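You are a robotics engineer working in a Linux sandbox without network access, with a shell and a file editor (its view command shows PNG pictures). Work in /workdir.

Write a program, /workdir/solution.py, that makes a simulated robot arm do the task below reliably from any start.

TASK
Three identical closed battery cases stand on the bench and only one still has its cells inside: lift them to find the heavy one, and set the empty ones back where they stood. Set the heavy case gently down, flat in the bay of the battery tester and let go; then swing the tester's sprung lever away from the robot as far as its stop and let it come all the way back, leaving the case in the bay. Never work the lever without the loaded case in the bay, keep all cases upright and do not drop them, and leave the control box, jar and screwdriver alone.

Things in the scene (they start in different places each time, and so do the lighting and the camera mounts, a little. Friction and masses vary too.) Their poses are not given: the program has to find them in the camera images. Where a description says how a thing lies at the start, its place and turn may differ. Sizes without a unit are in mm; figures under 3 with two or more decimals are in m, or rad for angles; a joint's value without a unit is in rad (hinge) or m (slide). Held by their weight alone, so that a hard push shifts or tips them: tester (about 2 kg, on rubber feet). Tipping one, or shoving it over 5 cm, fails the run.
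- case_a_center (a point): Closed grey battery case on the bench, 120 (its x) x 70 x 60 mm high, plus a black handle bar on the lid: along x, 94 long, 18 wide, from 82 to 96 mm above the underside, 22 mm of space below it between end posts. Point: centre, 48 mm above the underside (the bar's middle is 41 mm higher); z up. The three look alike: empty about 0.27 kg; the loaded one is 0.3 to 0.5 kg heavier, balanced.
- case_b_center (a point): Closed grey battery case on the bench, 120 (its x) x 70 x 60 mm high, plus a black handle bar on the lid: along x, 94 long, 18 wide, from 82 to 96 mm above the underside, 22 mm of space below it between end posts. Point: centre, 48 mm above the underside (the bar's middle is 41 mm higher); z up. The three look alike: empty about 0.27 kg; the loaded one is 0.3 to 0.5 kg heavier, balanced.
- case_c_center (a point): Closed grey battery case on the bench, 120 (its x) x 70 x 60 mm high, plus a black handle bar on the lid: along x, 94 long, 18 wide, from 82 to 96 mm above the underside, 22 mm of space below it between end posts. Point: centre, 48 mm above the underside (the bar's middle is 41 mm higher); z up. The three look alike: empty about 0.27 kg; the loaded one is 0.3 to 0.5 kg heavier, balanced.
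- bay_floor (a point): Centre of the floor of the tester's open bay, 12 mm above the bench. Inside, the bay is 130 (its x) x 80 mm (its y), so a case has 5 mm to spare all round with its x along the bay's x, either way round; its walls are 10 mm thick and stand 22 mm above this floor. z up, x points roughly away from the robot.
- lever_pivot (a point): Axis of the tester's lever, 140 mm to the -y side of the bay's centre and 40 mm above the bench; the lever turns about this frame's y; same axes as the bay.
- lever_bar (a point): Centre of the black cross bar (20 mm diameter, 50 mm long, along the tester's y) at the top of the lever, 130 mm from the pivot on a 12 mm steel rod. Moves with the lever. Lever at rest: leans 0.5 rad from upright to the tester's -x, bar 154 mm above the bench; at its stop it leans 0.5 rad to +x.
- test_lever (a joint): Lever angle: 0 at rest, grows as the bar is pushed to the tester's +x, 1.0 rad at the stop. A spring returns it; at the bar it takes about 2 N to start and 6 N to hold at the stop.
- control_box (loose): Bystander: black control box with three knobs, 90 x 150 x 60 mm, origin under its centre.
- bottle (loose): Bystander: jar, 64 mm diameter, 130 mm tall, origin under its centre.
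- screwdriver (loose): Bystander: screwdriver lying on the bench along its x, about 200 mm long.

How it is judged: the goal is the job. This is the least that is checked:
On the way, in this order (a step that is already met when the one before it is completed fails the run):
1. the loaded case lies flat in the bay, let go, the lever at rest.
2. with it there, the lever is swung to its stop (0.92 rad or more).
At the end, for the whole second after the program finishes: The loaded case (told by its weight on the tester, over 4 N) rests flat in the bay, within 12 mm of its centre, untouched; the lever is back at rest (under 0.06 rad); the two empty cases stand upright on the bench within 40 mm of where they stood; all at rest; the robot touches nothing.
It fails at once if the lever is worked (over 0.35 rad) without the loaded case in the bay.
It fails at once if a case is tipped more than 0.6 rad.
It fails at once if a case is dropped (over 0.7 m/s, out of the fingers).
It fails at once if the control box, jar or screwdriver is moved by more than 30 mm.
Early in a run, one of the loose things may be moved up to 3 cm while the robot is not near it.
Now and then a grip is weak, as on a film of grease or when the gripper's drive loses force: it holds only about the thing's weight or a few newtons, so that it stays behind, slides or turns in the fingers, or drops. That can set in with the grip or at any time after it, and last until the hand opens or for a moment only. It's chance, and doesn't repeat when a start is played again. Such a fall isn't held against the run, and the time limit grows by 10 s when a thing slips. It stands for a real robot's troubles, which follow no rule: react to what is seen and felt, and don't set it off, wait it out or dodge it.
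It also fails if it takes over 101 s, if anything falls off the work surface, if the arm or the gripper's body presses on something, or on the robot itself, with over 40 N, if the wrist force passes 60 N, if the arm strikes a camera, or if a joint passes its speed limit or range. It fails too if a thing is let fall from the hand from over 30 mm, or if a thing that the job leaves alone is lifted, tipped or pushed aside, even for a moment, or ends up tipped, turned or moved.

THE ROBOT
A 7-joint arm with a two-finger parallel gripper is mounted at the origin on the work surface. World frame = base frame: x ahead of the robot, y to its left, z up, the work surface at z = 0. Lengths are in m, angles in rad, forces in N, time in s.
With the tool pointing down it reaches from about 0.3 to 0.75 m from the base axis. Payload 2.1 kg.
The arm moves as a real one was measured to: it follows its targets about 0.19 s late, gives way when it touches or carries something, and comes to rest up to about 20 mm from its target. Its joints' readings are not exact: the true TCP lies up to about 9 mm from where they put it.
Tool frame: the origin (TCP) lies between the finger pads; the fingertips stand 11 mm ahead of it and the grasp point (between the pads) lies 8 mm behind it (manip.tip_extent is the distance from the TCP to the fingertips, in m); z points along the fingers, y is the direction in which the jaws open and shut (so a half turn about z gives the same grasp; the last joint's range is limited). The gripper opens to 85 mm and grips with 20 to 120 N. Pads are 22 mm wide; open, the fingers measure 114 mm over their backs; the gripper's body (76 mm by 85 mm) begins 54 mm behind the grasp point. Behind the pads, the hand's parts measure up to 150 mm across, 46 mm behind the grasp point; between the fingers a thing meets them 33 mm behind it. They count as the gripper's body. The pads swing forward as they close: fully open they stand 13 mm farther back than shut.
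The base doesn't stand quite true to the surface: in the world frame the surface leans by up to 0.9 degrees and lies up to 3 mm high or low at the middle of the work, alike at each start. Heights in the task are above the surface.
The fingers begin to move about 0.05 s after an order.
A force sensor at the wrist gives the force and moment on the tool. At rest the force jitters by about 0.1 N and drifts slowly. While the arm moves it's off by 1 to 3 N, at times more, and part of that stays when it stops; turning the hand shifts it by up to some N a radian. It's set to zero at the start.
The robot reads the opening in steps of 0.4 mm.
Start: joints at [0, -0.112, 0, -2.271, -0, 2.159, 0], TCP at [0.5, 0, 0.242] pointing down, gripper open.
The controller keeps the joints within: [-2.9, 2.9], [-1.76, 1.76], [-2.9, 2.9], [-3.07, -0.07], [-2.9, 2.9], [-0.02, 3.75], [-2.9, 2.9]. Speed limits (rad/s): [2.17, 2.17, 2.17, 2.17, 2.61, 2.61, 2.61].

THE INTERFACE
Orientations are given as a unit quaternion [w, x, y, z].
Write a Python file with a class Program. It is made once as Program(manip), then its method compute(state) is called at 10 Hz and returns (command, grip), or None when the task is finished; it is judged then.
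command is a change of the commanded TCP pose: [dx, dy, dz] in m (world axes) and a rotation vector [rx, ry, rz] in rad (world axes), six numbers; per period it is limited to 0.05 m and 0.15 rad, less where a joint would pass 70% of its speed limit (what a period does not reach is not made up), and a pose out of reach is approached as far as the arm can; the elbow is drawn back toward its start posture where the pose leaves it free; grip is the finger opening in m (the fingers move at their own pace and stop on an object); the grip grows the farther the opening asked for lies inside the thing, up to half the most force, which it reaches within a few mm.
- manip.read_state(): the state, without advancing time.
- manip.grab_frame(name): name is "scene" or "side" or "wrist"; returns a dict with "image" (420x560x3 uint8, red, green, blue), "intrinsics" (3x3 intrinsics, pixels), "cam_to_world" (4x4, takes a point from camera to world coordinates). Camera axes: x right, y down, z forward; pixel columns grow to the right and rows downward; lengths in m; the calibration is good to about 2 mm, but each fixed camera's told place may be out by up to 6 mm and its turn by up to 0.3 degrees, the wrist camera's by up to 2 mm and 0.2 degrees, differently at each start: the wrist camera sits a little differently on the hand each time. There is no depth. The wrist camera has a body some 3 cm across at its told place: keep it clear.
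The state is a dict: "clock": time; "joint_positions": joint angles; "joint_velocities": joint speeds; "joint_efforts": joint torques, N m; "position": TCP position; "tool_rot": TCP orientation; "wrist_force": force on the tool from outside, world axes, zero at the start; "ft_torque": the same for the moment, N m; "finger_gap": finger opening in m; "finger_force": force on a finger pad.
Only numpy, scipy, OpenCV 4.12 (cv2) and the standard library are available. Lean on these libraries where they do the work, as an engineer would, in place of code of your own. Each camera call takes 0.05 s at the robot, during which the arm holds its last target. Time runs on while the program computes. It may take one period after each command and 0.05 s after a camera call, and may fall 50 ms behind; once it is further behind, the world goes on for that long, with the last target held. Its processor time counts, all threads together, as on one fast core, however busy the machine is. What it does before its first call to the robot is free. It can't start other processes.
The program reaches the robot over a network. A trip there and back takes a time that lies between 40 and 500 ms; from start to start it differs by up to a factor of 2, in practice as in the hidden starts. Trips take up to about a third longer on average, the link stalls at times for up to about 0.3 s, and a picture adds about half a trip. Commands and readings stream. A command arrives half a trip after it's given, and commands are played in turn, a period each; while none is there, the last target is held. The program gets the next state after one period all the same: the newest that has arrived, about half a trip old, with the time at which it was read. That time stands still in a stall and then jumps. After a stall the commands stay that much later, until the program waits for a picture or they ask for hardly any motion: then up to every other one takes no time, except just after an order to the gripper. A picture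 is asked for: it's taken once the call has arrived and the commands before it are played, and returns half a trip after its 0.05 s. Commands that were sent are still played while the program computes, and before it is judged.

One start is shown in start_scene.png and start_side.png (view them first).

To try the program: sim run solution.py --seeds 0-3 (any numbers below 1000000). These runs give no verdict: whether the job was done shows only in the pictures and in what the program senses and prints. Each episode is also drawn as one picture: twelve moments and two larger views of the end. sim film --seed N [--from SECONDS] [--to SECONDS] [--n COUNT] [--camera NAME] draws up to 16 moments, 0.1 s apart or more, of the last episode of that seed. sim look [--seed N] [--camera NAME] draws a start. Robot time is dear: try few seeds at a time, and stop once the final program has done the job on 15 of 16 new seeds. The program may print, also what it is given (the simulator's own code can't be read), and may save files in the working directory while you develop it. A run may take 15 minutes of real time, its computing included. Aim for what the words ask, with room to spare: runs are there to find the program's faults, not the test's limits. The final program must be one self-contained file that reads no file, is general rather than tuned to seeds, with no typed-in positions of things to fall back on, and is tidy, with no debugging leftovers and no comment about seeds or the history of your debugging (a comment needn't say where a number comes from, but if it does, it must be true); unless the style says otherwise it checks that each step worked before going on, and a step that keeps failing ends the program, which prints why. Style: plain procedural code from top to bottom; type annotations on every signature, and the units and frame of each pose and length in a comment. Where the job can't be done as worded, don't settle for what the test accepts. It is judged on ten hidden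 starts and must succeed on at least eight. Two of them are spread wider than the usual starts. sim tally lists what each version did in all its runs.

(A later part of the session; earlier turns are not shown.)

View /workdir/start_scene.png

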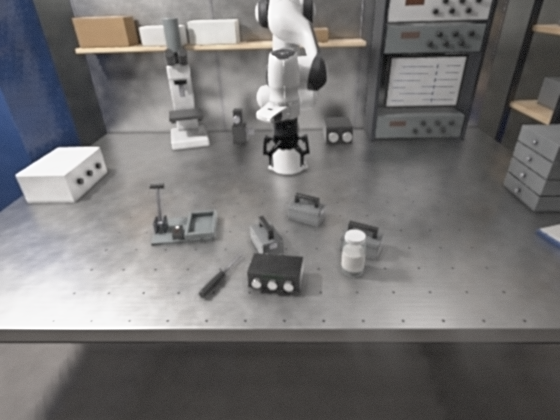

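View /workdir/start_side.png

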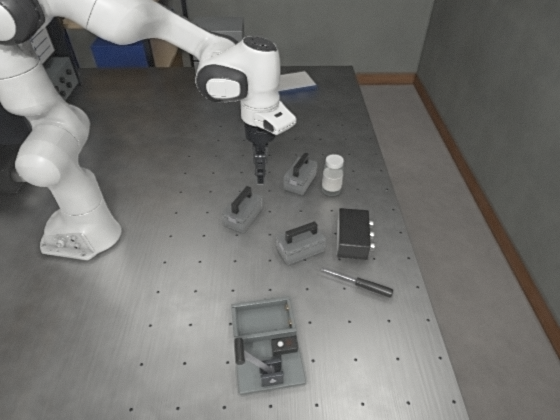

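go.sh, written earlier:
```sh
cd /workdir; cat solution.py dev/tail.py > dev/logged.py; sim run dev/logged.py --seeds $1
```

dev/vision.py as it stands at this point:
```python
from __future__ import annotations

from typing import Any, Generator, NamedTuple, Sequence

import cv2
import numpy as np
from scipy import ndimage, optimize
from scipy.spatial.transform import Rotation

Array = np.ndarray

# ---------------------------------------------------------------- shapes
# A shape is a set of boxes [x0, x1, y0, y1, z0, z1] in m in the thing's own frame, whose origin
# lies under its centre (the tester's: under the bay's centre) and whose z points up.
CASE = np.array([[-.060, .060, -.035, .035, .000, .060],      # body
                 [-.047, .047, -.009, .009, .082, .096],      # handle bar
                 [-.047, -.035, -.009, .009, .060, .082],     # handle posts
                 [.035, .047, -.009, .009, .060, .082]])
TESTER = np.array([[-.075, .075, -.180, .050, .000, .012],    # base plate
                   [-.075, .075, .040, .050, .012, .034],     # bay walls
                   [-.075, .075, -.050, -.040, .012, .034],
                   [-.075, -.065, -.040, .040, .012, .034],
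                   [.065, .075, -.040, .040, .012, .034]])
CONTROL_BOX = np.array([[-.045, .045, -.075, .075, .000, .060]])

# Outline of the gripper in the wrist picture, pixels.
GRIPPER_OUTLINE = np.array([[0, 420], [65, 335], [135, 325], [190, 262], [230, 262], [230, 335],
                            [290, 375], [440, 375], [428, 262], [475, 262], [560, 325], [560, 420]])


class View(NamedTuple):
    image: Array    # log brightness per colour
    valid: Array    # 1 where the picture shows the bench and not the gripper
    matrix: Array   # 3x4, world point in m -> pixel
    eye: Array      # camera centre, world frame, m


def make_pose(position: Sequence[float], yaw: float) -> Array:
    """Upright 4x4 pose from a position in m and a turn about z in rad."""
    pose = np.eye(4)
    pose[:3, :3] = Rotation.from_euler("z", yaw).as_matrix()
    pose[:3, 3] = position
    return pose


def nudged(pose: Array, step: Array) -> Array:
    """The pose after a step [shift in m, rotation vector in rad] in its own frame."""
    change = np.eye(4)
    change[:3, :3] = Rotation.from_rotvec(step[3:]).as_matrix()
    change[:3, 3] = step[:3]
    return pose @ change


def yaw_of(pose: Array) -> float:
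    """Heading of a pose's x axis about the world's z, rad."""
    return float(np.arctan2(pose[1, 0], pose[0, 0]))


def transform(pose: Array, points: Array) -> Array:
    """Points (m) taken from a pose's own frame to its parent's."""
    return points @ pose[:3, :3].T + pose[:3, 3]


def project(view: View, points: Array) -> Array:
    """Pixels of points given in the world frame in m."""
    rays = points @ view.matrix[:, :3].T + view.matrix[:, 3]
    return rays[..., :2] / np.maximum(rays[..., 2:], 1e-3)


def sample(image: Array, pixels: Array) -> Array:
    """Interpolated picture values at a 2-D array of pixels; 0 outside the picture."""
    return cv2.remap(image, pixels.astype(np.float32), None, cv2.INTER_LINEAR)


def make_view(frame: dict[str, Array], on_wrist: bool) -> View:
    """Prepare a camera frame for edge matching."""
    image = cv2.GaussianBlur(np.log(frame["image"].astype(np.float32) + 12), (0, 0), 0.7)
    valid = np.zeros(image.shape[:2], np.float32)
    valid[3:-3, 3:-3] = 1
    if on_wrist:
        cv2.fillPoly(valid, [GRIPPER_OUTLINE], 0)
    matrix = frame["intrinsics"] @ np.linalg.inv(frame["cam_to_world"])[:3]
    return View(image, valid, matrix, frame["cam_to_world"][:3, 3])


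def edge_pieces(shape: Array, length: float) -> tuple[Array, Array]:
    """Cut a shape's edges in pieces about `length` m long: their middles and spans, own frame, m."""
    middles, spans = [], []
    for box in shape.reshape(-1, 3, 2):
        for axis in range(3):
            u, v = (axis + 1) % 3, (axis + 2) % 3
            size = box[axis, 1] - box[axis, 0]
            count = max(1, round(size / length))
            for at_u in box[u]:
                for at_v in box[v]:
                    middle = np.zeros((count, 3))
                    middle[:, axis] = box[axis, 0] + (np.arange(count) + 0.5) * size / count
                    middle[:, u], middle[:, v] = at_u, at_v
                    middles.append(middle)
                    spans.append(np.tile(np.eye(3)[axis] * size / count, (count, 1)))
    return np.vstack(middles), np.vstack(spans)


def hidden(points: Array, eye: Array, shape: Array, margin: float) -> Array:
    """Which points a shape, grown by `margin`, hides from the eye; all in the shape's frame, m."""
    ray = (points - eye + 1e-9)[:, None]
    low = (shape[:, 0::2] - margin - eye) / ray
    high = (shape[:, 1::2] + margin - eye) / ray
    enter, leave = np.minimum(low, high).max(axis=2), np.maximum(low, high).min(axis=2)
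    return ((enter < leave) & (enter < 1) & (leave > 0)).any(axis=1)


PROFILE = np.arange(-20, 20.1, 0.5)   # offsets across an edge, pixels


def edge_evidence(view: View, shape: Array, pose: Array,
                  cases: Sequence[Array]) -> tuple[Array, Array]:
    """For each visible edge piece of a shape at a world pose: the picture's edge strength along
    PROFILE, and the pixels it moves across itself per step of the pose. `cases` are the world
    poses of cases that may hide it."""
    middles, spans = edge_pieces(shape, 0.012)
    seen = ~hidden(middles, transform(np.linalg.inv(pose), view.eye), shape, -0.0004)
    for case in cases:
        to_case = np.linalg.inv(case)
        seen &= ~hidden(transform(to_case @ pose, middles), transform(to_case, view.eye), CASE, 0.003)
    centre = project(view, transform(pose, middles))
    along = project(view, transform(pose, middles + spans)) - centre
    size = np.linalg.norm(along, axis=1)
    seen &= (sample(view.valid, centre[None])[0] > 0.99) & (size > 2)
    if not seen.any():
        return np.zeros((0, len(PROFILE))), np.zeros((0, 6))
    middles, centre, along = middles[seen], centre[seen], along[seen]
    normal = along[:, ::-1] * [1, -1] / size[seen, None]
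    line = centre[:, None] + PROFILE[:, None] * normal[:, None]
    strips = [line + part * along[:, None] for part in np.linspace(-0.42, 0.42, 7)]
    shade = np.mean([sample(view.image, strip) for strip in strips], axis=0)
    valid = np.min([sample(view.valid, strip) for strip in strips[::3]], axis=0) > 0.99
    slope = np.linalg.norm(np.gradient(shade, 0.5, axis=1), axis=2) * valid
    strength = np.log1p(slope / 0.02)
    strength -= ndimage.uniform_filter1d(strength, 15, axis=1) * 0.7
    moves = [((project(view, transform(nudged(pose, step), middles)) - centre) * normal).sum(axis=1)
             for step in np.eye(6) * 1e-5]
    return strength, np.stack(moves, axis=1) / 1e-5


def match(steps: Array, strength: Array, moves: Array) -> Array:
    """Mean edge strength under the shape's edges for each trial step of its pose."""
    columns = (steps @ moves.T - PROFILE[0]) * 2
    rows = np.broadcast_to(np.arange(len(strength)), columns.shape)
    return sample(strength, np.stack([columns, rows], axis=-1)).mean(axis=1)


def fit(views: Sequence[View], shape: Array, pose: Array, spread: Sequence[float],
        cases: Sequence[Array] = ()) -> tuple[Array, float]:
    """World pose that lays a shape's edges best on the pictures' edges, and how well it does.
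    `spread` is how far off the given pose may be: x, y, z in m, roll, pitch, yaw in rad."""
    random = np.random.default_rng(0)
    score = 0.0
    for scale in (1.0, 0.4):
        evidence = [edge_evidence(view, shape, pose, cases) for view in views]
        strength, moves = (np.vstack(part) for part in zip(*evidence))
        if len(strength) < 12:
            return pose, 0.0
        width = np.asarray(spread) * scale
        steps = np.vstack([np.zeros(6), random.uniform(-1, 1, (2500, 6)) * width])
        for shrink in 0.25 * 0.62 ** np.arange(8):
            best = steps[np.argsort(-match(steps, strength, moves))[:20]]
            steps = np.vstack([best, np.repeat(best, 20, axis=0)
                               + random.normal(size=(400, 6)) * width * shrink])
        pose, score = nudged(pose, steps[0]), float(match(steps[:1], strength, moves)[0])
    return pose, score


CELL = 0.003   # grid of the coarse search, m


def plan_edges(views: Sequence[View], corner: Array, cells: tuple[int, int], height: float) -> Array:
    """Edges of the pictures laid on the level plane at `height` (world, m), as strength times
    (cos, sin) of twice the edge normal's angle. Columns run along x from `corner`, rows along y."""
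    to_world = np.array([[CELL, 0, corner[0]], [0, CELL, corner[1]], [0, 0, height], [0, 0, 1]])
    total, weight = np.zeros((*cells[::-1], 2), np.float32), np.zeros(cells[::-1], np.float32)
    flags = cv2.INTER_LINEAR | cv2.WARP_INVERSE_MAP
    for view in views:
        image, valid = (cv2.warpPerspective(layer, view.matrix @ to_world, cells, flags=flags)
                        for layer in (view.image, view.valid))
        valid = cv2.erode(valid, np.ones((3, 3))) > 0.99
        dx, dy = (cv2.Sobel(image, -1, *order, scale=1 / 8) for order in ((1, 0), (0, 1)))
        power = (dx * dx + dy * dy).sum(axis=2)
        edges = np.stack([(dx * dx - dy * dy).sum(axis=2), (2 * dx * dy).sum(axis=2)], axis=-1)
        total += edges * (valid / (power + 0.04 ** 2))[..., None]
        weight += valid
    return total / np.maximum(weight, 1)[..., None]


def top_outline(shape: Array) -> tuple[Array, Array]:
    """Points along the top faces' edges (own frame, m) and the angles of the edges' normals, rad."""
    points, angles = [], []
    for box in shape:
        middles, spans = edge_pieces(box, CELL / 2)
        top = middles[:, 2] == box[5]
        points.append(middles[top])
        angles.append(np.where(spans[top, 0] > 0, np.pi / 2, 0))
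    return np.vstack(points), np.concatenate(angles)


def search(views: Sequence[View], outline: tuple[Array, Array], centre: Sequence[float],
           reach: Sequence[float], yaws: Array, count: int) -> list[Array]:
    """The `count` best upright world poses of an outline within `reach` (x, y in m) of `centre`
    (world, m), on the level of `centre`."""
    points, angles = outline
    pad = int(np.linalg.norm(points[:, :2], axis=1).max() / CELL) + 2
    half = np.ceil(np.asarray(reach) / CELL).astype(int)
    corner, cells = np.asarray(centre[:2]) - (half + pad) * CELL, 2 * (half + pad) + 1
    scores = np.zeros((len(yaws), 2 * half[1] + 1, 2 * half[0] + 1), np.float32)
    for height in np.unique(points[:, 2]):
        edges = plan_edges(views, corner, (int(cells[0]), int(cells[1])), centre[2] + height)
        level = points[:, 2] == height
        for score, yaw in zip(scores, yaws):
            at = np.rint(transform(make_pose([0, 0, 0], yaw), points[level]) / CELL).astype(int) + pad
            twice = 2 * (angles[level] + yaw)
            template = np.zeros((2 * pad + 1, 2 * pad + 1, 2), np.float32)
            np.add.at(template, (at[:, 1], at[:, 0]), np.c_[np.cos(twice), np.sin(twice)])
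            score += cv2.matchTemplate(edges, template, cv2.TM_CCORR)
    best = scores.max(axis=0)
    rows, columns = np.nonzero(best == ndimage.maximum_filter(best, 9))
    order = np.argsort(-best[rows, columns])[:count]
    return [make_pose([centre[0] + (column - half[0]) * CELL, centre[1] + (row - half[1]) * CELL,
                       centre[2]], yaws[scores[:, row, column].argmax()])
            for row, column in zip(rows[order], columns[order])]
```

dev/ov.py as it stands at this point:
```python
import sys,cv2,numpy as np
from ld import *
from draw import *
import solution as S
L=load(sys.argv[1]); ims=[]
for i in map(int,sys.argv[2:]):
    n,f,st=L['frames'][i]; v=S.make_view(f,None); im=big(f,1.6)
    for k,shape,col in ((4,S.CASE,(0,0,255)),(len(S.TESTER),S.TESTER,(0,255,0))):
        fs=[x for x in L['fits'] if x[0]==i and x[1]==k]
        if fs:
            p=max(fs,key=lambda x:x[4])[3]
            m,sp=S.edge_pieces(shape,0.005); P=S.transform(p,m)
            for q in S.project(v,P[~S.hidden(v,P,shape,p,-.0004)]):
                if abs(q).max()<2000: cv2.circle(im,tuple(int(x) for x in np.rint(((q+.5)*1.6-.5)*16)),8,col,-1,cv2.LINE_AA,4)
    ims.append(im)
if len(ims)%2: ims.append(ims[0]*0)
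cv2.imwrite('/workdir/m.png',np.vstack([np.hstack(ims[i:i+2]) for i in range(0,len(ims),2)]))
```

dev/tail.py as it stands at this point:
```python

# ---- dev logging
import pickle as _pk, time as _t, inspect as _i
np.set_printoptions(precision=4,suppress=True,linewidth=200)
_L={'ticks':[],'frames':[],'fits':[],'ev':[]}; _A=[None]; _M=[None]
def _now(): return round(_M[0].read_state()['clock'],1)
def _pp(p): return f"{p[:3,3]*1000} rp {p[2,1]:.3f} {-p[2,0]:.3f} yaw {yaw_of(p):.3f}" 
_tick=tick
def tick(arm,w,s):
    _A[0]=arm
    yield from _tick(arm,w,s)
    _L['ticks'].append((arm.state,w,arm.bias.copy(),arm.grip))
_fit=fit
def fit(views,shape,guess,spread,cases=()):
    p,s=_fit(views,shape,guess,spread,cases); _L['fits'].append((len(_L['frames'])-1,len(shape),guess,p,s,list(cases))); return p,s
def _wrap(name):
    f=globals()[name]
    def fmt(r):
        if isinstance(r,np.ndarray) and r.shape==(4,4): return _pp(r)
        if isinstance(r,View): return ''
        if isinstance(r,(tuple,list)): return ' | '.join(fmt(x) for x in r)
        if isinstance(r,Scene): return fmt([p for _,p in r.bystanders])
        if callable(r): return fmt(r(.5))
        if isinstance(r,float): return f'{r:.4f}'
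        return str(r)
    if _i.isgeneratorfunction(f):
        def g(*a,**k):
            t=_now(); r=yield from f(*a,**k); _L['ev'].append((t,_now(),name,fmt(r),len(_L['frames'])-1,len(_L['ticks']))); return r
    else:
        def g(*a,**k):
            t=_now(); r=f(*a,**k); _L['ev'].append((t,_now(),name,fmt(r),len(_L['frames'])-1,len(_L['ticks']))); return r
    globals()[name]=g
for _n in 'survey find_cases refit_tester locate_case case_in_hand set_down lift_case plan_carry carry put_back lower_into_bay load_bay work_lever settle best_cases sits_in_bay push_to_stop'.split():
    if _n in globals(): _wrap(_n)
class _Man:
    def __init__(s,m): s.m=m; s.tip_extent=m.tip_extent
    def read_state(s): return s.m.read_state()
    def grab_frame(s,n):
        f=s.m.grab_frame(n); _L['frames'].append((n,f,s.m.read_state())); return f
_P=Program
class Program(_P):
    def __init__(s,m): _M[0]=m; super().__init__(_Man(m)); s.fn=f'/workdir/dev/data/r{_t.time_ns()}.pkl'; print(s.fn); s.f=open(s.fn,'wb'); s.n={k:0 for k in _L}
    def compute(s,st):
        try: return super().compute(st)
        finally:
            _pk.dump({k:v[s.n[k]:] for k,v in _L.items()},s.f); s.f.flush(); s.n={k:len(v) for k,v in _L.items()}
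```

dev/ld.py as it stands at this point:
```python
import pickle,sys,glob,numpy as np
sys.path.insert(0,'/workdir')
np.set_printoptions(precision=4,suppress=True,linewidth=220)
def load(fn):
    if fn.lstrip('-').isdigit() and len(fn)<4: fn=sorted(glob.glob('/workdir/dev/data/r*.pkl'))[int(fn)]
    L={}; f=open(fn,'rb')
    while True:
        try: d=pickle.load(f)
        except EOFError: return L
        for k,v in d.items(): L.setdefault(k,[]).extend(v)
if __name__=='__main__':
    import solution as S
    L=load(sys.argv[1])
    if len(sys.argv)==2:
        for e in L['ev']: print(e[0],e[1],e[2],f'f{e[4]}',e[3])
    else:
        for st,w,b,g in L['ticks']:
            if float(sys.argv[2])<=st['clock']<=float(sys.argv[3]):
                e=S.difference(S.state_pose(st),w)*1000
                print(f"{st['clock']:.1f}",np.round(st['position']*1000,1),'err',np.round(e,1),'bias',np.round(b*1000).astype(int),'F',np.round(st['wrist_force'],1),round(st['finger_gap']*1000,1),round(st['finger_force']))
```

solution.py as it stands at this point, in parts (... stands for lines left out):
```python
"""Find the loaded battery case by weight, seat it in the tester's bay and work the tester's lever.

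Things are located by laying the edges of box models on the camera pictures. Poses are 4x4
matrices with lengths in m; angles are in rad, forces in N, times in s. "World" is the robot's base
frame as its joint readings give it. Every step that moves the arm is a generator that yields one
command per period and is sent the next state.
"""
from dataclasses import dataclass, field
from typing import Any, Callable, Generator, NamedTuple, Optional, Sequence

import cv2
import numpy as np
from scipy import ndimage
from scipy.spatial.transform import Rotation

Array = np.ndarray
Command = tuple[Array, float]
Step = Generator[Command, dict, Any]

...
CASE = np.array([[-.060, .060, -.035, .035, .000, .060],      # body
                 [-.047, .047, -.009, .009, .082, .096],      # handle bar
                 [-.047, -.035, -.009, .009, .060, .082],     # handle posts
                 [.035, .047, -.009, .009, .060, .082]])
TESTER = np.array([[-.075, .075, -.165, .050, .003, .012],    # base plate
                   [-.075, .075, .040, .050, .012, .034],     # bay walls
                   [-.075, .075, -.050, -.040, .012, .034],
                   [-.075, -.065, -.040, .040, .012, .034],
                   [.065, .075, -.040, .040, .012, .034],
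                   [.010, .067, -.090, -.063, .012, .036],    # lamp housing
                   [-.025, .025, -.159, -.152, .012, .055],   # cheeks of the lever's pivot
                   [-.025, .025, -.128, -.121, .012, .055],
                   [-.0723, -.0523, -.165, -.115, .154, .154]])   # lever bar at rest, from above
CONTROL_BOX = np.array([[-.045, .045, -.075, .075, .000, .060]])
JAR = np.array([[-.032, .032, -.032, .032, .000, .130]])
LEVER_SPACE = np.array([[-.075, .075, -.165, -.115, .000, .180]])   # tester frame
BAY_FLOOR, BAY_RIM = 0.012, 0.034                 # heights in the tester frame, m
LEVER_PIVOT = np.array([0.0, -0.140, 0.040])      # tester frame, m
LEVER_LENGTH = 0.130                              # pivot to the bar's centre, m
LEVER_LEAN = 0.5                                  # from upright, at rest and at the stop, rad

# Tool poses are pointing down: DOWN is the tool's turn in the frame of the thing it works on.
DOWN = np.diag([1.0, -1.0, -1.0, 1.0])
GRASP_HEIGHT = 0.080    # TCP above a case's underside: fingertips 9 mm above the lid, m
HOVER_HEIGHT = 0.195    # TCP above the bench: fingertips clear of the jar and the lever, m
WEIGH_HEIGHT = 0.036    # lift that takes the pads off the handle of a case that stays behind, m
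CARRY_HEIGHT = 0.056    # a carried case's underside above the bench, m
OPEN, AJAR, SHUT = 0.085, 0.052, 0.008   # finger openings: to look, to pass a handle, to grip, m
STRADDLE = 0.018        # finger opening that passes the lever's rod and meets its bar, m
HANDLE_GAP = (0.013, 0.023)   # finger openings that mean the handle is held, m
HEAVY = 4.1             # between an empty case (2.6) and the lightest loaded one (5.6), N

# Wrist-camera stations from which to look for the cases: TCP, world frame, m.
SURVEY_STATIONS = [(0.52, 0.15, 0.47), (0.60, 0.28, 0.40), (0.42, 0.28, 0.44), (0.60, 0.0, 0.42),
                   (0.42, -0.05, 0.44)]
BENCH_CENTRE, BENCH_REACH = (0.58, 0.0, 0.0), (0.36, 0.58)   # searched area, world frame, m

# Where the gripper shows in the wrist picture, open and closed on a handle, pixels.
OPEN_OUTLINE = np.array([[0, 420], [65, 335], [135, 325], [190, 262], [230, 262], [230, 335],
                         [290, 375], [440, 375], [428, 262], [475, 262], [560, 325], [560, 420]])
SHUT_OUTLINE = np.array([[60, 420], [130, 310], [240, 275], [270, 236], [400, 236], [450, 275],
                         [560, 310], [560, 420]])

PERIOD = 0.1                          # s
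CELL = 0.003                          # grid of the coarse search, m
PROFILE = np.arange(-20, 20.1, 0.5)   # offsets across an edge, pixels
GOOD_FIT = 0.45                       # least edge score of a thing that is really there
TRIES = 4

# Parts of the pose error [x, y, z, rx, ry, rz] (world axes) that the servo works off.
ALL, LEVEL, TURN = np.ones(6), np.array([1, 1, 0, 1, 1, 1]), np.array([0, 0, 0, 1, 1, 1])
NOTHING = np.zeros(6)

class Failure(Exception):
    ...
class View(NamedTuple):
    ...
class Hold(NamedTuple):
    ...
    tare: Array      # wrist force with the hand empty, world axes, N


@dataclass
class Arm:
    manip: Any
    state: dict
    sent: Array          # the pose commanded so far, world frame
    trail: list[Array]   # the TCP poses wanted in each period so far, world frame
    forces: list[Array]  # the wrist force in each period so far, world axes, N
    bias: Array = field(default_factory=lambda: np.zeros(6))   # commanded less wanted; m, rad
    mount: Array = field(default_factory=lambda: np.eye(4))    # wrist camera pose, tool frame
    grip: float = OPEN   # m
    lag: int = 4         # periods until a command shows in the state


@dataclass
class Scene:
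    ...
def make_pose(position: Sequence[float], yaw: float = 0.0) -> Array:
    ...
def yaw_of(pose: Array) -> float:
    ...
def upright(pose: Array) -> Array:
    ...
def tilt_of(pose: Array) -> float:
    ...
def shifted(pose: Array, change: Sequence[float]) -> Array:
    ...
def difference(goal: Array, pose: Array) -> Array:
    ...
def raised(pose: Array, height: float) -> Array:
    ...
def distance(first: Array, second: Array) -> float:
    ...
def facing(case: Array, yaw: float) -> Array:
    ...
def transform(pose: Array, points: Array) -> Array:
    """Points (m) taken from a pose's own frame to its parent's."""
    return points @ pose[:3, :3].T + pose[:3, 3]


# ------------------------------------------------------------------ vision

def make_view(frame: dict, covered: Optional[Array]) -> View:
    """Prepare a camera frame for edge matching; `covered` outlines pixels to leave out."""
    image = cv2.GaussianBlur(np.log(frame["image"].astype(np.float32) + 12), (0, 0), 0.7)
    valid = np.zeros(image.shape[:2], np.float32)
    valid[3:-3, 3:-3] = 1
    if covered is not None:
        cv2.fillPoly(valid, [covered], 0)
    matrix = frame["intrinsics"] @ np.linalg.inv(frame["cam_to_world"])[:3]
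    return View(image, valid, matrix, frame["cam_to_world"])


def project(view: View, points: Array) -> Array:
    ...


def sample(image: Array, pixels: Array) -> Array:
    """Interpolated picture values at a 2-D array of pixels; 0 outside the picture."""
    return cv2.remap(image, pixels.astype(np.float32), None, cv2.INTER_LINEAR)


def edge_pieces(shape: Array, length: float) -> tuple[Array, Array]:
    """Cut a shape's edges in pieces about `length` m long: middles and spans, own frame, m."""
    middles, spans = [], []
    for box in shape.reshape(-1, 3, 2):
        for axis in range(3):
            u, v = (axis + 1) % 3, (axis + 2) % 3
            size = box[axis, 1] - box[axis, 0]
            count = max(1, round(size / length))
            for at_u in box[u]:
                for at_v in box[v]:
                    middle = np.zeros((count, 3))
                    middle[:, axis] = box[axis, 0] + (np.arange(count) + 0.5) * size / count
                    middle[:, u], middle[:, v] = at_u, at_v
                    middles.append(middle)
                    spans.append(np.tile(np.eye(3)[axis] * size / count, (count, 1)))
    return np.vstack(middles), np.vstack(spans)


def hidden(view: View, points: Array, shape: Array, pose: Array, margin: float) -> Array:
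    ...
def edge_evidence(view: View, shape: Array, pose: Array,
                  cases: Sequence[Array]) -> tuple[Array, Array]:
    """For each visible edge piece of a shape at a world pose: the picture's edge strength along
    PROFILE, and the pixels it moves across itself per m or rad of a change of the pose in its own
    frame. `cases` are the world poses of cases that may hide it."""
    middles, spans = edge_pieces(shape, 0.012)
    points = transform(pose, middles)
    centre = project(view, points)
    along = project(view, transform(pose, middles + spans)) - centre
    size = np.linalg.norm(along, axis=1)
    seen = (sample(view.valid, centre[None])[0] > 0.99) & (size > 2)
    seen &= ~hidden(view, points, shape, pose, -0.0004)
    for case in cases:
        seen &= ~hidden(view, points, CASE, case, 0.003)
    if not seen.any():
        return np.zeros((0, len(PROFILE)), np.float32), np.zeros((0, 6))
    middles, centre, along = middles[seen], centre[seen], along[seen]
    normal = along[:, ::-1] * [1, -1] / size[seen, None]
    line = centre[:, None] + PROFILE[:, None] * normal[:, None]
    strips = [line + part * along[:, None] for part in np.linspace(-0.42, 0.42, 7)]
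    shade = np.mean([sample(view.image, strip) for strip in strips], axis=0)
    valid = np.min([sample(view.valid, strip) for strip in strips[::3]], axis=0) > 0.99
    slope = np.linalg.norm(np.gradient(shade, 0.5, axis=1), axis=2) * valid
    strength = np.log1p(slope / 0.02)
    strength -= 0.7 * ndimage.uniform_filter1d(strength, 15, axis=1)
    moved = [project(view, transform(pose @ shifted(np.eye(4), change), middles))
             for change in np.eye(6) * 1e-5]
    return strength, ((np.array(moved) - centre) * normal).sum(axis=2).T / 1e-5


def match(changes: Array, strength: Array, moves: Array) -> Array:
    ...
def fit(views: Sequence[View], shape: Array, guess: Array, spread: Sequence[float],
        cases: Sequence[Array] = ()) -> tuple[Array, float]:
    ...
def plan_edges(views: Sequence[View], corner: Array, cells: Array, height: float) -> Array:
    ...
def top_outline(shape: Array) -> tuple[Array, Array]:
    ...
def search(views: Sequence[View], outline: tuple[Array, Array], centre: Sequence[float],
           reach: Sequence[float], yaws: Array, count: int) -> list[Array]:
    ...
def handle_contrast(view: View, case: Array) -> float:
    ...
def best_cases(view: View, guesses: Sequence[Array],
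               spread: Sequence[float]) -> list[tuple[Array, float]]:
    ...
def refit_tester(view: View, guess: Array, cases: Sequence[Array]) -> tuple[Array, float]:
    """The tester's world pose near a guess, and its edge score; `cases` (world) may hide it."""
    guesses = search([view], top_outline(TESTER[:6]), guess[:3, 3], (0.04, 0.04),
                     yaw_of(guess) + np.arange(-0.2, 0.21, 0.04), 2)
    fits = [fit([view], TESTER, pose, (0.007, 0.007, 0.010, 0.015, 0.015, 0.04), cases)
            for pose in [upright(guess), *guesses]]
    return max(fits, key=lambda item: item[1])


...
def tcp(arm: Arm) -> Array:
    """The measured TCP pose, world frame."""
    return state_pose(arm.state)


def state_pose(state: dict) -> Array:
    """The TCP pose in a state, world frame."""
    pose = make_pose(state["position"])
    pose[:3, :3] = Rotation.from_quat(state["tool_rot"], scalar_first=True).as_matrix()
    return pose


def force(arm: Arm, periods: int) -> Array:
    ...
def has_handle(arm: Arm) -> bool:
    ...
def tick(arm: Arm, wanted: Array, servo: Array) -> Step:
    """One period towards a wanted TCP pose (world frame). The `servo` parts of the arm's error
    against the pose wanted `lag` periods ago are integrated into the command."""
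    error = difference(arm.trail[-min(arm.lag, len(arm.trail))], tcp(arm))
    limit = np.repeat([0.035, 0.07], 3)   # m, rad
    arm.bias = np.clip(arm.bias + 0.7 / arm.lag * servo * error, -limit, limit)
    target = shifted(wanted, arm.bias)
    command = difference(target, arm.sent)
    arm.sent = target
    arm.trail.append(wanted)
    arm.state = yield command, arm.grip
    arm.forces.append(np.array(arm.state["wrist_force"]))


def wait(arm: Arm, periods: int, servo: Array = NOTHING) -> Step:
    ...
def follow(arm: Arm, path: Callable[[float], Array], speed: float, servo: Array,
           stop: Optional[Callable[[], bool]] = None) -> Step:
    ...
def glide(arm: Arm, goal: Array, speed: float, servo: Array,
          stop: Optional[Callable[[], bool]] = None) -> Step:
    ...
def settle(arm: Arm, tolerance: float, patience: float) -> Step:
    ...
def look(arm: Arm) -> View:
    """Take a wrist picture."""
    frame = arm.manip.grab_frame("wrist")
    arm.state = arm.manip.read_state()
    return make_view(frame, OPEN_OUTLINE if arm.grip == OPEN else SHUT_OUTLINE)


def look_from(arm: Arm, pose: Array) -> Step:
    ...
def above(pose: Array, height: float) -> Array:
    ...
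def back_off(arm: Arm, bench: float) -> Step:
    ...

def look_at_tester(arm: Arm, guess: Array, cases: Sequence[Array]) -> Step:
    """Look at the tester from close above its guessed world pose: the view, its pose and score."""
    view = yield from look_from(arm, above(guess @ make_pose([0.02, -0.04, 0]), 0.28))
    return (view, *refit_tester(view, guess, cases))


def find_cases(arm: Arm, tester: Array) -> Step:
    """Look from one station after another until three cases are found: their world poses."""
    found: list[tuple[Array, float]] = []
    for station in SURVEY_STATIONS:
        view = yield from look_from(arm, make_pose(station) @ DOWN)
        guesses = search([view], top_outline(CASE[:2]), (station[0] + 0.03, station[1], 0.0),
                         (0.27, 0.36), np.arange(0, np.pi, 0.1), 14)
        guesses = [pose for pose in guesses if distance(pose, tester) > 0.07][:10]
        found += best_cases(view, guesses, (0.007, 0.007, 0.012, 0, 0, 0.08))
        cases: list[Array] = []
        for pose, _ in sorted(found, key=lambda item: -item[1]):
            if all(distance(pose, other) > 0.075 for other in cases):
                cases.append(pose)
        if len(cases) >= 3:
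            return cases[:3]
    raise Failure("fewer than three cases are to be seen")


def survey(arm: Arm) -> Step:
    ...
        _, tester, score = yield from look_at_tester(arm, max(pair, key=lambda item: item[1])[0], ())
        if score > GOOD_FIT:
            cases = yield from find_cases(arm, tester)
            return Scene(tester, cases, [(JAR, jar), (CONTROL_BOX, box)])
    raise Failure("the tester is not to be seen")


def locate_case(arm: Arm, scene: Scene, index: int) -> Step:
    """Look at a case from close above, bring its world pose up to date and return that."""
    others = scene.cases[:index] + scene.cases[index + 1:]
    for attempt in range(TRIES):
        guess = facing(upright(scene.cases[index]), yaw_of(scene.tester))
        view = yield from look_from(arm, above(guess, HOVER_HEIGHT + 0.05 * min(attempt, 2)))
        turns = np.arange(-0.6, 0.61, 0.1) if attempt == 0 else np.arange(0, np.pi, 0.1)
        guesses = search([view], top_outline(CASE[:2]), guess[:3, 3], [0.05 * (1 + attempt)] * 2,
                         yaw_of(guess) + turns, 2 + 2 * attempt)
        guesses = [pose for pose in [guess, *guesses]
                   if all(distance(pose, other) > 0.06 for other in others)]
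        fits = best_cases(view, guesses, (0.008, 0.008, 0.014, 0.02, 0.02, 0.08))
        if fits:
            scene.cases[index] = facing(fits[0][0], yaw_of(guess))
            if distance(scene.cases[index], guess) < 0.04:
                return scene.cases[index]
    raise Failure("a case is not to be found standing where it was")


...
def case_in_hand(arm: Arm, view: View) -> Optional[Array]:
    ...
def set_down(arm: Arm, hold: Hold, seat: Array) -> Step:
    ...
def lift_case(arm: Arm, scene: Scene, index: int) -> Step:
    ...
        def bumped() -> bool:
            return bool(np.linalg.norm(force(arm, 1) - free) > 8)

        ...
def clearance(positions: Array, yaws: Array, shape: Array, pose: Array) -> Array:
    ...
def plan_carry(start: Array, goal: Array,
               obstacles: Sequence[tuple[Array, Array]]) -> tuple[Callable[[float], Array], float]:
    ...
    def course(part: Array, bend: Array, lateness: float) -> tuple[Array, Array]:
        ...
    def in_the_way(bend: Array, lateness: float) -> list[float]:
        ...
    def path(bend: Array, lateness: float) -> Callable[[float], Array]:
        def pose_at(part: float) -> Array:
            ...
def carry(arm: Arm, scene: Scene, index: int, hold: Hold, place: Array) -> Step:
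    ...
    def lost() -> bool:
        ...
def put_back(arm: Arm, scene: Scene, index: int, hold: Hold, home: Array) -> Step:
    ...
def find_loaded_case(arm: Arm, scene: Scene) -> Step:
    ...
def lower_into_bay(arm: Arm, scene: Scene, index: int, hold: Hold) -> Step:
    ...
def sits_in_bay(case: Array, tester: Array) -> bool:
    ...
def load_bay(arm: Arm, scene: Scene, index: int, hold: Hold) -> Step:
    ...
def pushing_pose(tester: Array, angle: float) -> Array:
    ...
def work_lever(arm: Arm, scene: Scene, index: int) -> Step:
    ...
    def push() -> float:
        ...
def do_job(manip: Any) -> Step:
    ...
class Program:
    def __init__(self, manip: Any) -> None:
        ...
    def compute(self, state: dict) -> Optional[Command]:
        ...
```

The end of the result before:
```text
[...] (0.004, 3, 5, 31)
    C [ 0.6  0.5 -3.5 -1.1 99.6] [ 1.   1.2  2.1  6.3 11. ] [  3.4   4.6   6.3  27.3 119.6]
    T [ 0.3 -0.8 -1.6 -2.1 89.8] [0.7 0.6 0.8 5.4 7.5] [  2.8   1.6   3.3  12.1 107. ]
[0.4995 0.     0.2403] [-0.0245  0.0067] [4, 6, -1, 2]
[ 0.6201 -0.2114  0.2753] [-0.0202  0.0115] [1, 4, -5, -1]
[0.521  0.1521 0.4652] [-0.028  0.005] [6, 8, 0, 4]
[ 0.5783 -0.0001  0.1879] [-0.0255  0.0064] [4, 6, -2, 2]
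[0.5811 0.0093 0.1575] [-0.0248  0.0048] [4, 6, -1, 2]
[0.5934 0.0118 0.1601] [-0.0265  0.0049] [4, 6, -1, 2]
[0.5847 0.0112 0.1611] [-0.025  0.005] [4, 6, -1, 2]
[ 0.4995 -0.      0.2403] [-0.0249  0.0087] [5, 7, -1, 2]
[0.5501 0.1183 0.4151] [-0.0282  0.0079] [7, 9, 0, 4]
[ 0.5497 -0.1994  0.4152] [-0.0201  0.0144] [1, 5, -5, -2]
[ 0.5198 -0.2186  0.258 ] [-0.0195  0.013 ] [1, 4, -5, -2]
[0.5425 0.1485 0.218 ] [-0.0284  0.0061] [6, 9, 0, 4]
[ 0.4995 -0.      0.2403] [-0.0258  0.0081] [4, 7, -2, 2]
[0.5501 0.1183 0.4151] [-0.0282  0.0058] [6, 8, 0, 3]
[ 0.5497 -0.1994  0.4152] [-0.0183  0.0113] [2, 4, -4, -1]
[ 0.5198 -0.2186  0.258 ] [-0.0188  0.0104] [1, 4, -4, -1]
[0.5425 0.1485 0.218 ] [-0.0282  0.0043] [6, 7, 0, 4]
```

```bash
cd /workdir; cat > dev/p1.py <<'E'
s=open('/workdir/solution.py').read()
def rep(a,b,n=1):
    global s
    assert s.count(a)>=1,a
    s=s.replace(a,b)
rep('''"World" is the robot's base
frame as its joint readings give it. Every step that moves the arm is a generator that yields one
command per period and is sent the next state.''','''"World" is the robot's base
frame, levelled by sight so that the bench is its plane z = 0. Every step that moves the arm is a
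generator that yields one command per period and is sent the next state.''')
rep('''    strength = np.log1p(slope / 0.02)
    strength -= 0.7 * ndimage.uniform_filter1d(strength, 15, axis=1)
''','''    strength = ndimage.gaussian_filter1d(np.log1p(slope / 0.008), 3, axis=1)
    strength -= 0.7 * ndimage.uniform_filter1d(strength, 31, axis=1)
    # Edges that fall on one another in the picture share the evidence.
    gap = centre[:, None] - centre
    side_by_side = np.abs((gap * along[:, None]).sum(axis=2)) < 0.5 * size[seen, None] ** 2
    side_by_side &= np.abs(normal @ normal.T) > 0.9
    nearness = np.exp(-((gap * normal[:, None]).sum(axis=2) / 4) ** 2)
    strength /= (nearness * side_by_side).sum(axis=1, keepdims=True)
''')
rep('''    middles, spans = edge_pieces(shape, 0.012)
''','''    shape = shape + np.tile([BEVEL, -BEVEL], 3) * np.repeat(shape[:, 1::2] > shape[:, 0::2], 2, axis=1)
    middles, spans = edge_pieces(shape, 0.012)
''')
rep('''BAY_FLOOR, BAY_RIM''','''BEVEL = 0.0007   # rounded edges show this far inside their boxes, m
HOLE_PITCH = 0.1   # of the square grid of holes in the bench, m
BAY_FLOOR, BAY_RIM''')
s=s.replace('''BEVEL = 0.0007   # rounded edges show this far inside their boxes, m
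HOLE_PITCH = 0.1   # of the square grid of holes in the bench, m
BAY_FLOOR, BAY_RIM -''','BAY_FLOOR, BAY_RIM -')
rep("from scipy import ndimage","from scipy import ndimage, optimize")
rep('''def make_view(frame: dict, covered: Optional[Array]) -> View:
    """Prepare a camera frame for edge matching; `covered` outlines pixels to leave out."""''','''def make_view(frame: dict, base: Array, covered: Optional[Array]) -> View:
    """Prepare a camera frame for edge matching. `base` is the world pose of the robot's base
    frame; `covered` outlines pixels to leave out."""''')
rep('''    matrix = frame["intrinsics"] @ np.linalg.inv(frame["cam_to_world"])[:3]
    return View(image, valid, matrix, frame["cam_to_world"])''','''    camera = base @ frame["cam_to_world"]
    return View(image, valid, frame["intrinsics"] @ np.linalg.inv(camera)[:3], camera)''')
rep('''def edge_pieces(''','''def bench_plane(view: View) -> Optional[Array]:
    """The least tilt and lift that takes the plane z = 0 of the view's world frame to the bench,
    as a pose, from the bench's grid of holes; None if too few of them show."""
    grey = view.image.mean(axis=2)
    dark = cv2.GaussianBlur(grey, (0, 0), 5) - cv2.GaussianBlur(grey, (0, 0), 0.8) > 0.13
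    _, _, stats, centres = cv2.connectedComponentsWithStats((dark * view.valid).astype(np.uint8))
    width, height, area = stats[:, 2:].T
    holes = centres[(area > 5) & (width < 10) & (abs(width - height) < 3) & (area > 0.6 * width * height)]
    if len(holes) < 12:
        return None
    places = cv2.perspectiveTransform(holes[None], np.linalg.inv(view.matrix[:, [0, 1, 3]]))[0]
    phase = np.angle(np.exp(2j * np.pi * places / HOLE_PITCH).mean(axis=0)) / (2 * np.pi)
    grid = np.c_[(np.rint(places / HOLE_PITCH - phase) + phase) * HOLE_PITCH, np.zeros(len(holes))]

    def misses(change: Array) -> Array:
        return (project(view, transform(shifted(np.eye(4), change), grid)) - holes).ravel()

    change = np.zeros(6)
    for pixels in (3.0, 0.5):
        change = optimize.least_squares(misses, change, loss="cauchy", f_scale=pixels).x
    if (np.linalg.norm(misses(change).reshape(-1, 2), axis=1) < 1).sum() < 12:
        return None
    return shifted(np.eye(4), change * [0, 0, 1, 1, 1, 0])


def edge_pieces(''')
rep('''    sent: Array          # the pose commanded so far, world frame''','''    sent: Array          # the TCP pose commanded so far, the robot's base frame''')
rep('''    mount: Array =''','''    base: Array = field(default_factory=lambda: np.eye(4))     # the robot's base, world frame
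    mount: Array =''')
rep("    return state_pose(arm.state)","    return arm.base @ state_pose(arm.state)")
rep('''"""The TCP pose in a state, world frame."""''','''"""The TCP pose in a state, the robot's base frame."""''')
rep("    target = shifted(wanted, arm.bias)","    target = np.linalg.inv(arm.base) @ shifted(wanted, arm.bias)")
rep("make_view(frame, OPEN_OUTLINE","make_view(frame, arm.base, OPEN_OUTLINE")
rep("[(0.52, 0.15, 0.47), (0.60, 0.28, 0.40), (0.42, 0.28, 0.44), (0.60, 0.0, 0.42),\n                   (0.42, -0.05, 0.44)]","[(0.52, 0.08, 0.48), (0.53, 0.30, 0.42), (0.40, 0.15, 0.44), (0.62, 0.08, 0.40),\n                   (0.50, -0.15, 0.44)]")
rep("GOOD_FIT = 0.45 ","GOOD_FIT = 0.50 ")
a=s.index("def find_cases("); b=s.index("def locate_case(")
s=s[:a]+'''def level_world(arm: Arm) -> Step:
    """Look down from the first station and level the world frame on the bench seen from there."""
    bench = bench_plane((yield from look_from(arm, make_pose(SURVEY_STATIONS[0]) @ DOWN)))
    if bench is None:
        print("The bench's holes do not show; taking it as level with the robot's base.")
        return
    arm.base = np.linalg.inv(bench)
    arm.trail = [arm.base @ pose for pose in arm.trail]


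def find_cases(arm: Arm, tester: Array) -> Step:
    """Look from one station after another until three cases are found: their world poses."""
    found: list[tuple[Array, float]] = []
    for number, station in enumerate(SURVEY_STATIONS):
        view = (yield from look_from(arm, make_pose(station) @ DOWN)) if number else look(arm)
        guesses = search([view], top_outline(CASE[:2]), (station[0] + 0.03, station[1], 0.0),
                         (0.27, 0.38), np.arange(0, np.pi, 0.1), 24)
        guesses = [pose for pose in guesses if handle_contrast(view, pose) > 0.05 and clearance(
            pose[:2, 3], np.array(yaw_of(pose)), TESTER, tester) > 0][:10]
        found += best_cases(view, guesses, (0.006, 0.006, 0.002, 0, 0, 0.08))
        cases: list[Array] = []
        for pose, _ in sorted(found, key=lambda item: -item[1]):
            if all(distance(pose, other) > 0.075 for other in cases):
                cases.append(pose)
        if len(cases) >= 3:
            return cases[:3]
    raise Failure("fewer than three cases are to be seen")


def survey(arm: Arm) -> Step:
    """Time the link and find everything on the bench: returns the Scene."""
    frames, clocks = [], []
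    for name in ("wrist", "scene", "side"):
        frames.append(arm.manip.grab_frame(name))
        clocks.append(arm.manip.read_state()["clock"])
    trip = (np.diff(clocks).min() - 0.05) / 1.5   # a picture takes 0.05 s and one and a half trips
    arm.lag = round((0.3 + trip) / PERIOD)
    arm.mount = np.linalg.inv(tcp(arm)) @ frames[0]["cam_to_world"]
    fixed = [make_view(frame, arm.base, None) for frame in frames[1:]]

    around = np.linspace(0, 2 * np.pi, 100, endpoint=False)
    lid = np.c_[0.029 * np.cos(around), 0.029 * np.sin(around), np.full(100, JAR[0, 5])]
    jar = search(fixed, (lid, around), BENCH_CENTRE, BENCH_REACH, np.zeros(1), 1)[0]
    box = search(fixed, top_outline(CONTROL_BOX), BENCH_CENTRE, BENCH_REACH,
                 np.arange(0, np.pi, 0.2), 1)[0]
    guesses = search(fixed, top_outline(TESTER[:5]), BENCH_CENTRE, BENCH_REACH,
                     np.arange(-0.8, 0.81, 0.08), 5)
    fits = [[fit([view], TESTER, guess, (0.012, 0.012, 0, 0, 0, 0.07)) for view in fixed]
            for guess in guesses]
    pair = max(fits, key=lambda pair: sum(score for _, score in pair))
    guess = max(pair, key=lambda item: item[1])[0]

    yield from level_world(arm)
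    cases = yield from find_cases(arm, guess)
    _, tester, score = yield from look_at_tester(arm, guess, cases)
    if score < GOOD_FIT:
        raise Failure("the tester is not to be seen")
    return Scene(tester, cases, [(JAR, jar), (CONTROL_BOX, box)])


'''+s[b:]
rep("(0.007, 0.007, 0.010, 0.015, 0.015, 0.04)","(0.007, 0.007, 0.002, 0.004, 0.004, 0.04)")
rep("(0.008, 0.008, 0.014, 0.02, 0.02, 0.08)","(0.008, 0.008, 0.003, 0.01, 0.01, 0.08)")
rep("- free) > 8)","- free) > 4.5)")
open('/workdir/solution.py','w').write(s)
E
python3 dev/p1.py; grep -n "BEVEL\|BAY_RIM" solution.py
sed -i 's/S.make_view(f,None)/S.make_view(f,np.eye(4) if i<4 else L["base"][-1],None)/' dev/ov.py
sed -i "s/'ev':\[\]}/'ev':[],'base':[]}/; s/    _A\[0\]=arm/    _A[0]=arm; _L['base'].append(arm.base)/; s/'survey find_cases/'bench_plane survey find_cases/" dev/tail.py
sed -i "s/for st,w,b,g in L\['ticks'\]:/for st,w,b,g in L['ticks']:\n            P=L['base'][-1]@S.state_pose(st)/; s/S.difference(S.state_pose(st),w)/S.difference(P,w)/; s/st\['position'\]\*1000/P[:3,3]*1000/" dev/ld.py
sh dev/go.sh 2; python3 dev/ld.py -1
```

```text
38:BEVEL = 0.0007   # rounded edges show this far inside their boxes, m
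40:BAY_FLOOR, BAY_RIM = 0.012, 0.034                 # heights in the tester frame, m
258:    shape = shape + np.tile([BEVEL, -BEVEL], 3) * np.repeat(shape[:, 1::2] > shape[:, 0::2], 2, axis=1)
807:        yield from glide(arm, raised(seat, BAY_RIM - BAY_FLOOR + 0.008) @ to_tool, 0.04, LEVEL)
seed 2: ran (71.38 s, 1.97 s of it while the program computed)
  peaks (forces smoothed over 0.04 s; joint_speed as a share of its limit): {'wrist_N': 13.29, 'joint_speed': 0.36}
  printed:
    /workdir/dev/data/r1799218053065458062.pkl
    Case 1 weighs 2.9 N.
    Case 2 weighs 2.7 N.
    Case 3 weighs 6.2 N.
    Done: the loaded case is in the bay and has been tested.
seed 2 drawn, picture: /workdir/pics/film_4_2.png
1 run
3.0 3.0 bench_plane f3 [  0.      0.    -10.509] rp -0.006 -0.027 yaw 0.000
3.4 3.5 best_cases f4 [579.4287  -1.3878   0.1446] rp -0.000 -0.000 yaw 0.282 | 0.7297 | [530.5678 136.3124  -0.0389] rp -0.000 0.000 yaw 0.218 | 0.6993 | [425.1832 237.3396   0.1361] rp 0.000 0.000 yaw 0.578 | 0.6910
3.0 3.5 find_cases f4 [579.4287  -1.3878   0.1446] rp -0.000 -0.000 yaw 0.282 | [530.5678 136.3124  -0.0389] rp -0.000 0.000 yaw 0.218 | [425.1832 237.3396   0.1361] rp 0.000 0.000 yaw 0.578
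5.6 5.7 refit_tester f5 [ 621.3554 -169.586    -0.5108] rp -0.000 -0.000 yaw -0.165 | 0.7290
0.0 5.7 survey f5 [727. 201.   0.] rp 0.000 -0.000 yaw 0.000 | [808.  60.   0.] rp 0.000 -0.000 yaw 2.800
7.4 7.4 best_cases f6 [577.2434   3.6123  -0.1688] rp -0.000 -0.002 yaw 0.289 | 0.8597 | [577.2914   3.6835  -0.4306] rp 0.001 -0.001 yaw 0.289 | 0.8588
5.7 7.4 locate_case f6 [577.2434   3.6123  -0.1688] rp -0.000 -0.002 yaw 0.289
9.1 9.5 settle f6 True
11.1 12.1 settle f6 True
12.3 12.3 case_in_hand f7 [ 4.0795 -0.1089 79.2922] rp 0.000 -0.000 yaw -0.003
5.7 12.7 lift_case f7 [ 4.0795 -0.1089 79.2922] rp 0.000 -0.000 yaw -0.003 | 2.8755 | [-0.0091 -0.0425  0.2305]
13.3 15.2 set_down f7 0.0002
17.4 17.4 best_cases f8 [576.6805   1.0399  -1.4793] rp 0.001 -0.001 yaw 0.282 | 0.8633 | [576.5614   0.9831  -1.0312] rp 0.002 -0.000 yaw 0.280 | 0.8609
16.6 17.4 locate_case f8 [576.6805   1.0399  -1.4793] rp 0.001 -0.001 yaw 0.282
12.7 17.4 put_back f8 None
18.9 18.9 best_cases f9 [528.0803 142.3496   1.5609] rp 0.001 0.001 yaw 0.232 | 0.8091 | [528.1979 142.1816   1.5441] rp -0.002 -0.001 yaw 0.234 | 0.8081
17.4 18.9 locate_case f9 [528.0803 142.3496   1.5609] rp 0.001 0.001 yaw 0.232
20.5 21.9 settle f9 True
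23.5 24.6 settle f9 True
24.8 24.8 case_in_hand f10 [ 0.875   0.8975 78.4242] rp 0.000 -0.000 yaw 0.001
17.4 25.1 lift_case f10 [ 0.875   0.8975 78.4242] rp 0.000 -0.000 yaw 0.001 | 2.7205 | [ 0.2632 -0.3658  0.0939]
25.8 27.6 set_down f10 0.0024
29.5 29.5 best_cases f11 [530.5109 141.1472   1.7817] rp 0.000 -0.001 yaw 0.227 | 0.8161 | [530.3439 141.0255   2.0761] rp -0.001 -0.002 yaw 0.226 | 0.8142
28.9 29.5 locate_case f11 [530.5109 141.1472   1.7817] rp 0.000 -0.001 yaw 0.227
25.1 29.5 put_back f11 None
31.0 31.1 best_cases f12 [422.2977 244.9206   1.6849] rp 0.002 -0.000 yaw 0.587 | 0.8268 | [422.5709 245.0335   1.5574] rp 0.002 -0.003 yaw 0.584 | 0.8166
29.5 31.1 locate_case f12 [422.2977 244.9206   1.6849] rp 0.002 -0.000 yaw 0.587
32.8 34.2 settle f12 True
35.8 37.0 settle f12 True
37.2 37.2 case_in_hand f13 [ 0.2521  0.2892 74.8172] rp 0.000 -0.000 yaw 0.000
29.5 37.6 lift_case f13 [ 0.2521  0.2892 74.8172] rp 0.000 -0.000 yaw 0.000 | 6.1819 | [0.1246 0.0914 0.0287]
37.6 38.0 plan_carry f13 [522.0116  37.6168  56.587 ] rp 0.000 -0.000 yaw 0.211 | 0.0700
37.6 43.3 carry f13 True
43.3 44.5 settle f13 True
44.7 44.7 case_in_hand f14 [-2.0322  0.2618 75.8013] rp 0.000 -0.000 yaw -0.001
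44.7 44.8 refit_tester f14 [ 622.2802 -166.1083   -1.6091] rp 0.001 0.000 yaw -0.166 | 0.7677
45.2 48.5 settle f14 False
48.5 51.2 set_down f14 0.0003
43.3 51.2 lower_into_bay f14 None
53.4 53.4 best_cases f15 [ 622.6748 -168.7256   12.0241] rp -0.002 0.001 yaw -0.173 | 0.8056 | [ 622.6796 -168.6476   12.34  ] rp -0.002 0.000 yaw -0.172 | 0.7951
52.5 53.4 locate_case f15 [ 622.6748 -168.7256   12.0241] rp -0.002 0.001 yaw -0.173
53.4 53.4 sits_in_bay f15 True
37.6 53.4 load_bay f15 None
54.7 54.8 refit_tester f16 [ 622.7426 -169.5786   -1.4643] rp -0.000 0.000 yaw -0.176 | 0.7949
56.6 58.1 settle f16 True
69.9 70.0 refit_tester f17 [ 622.2056 -169.4321   -1.459 ] rp -0.000 0.000 yaw -0.173 | 0.7812
53.4 70.0 work_lever f17 None
```

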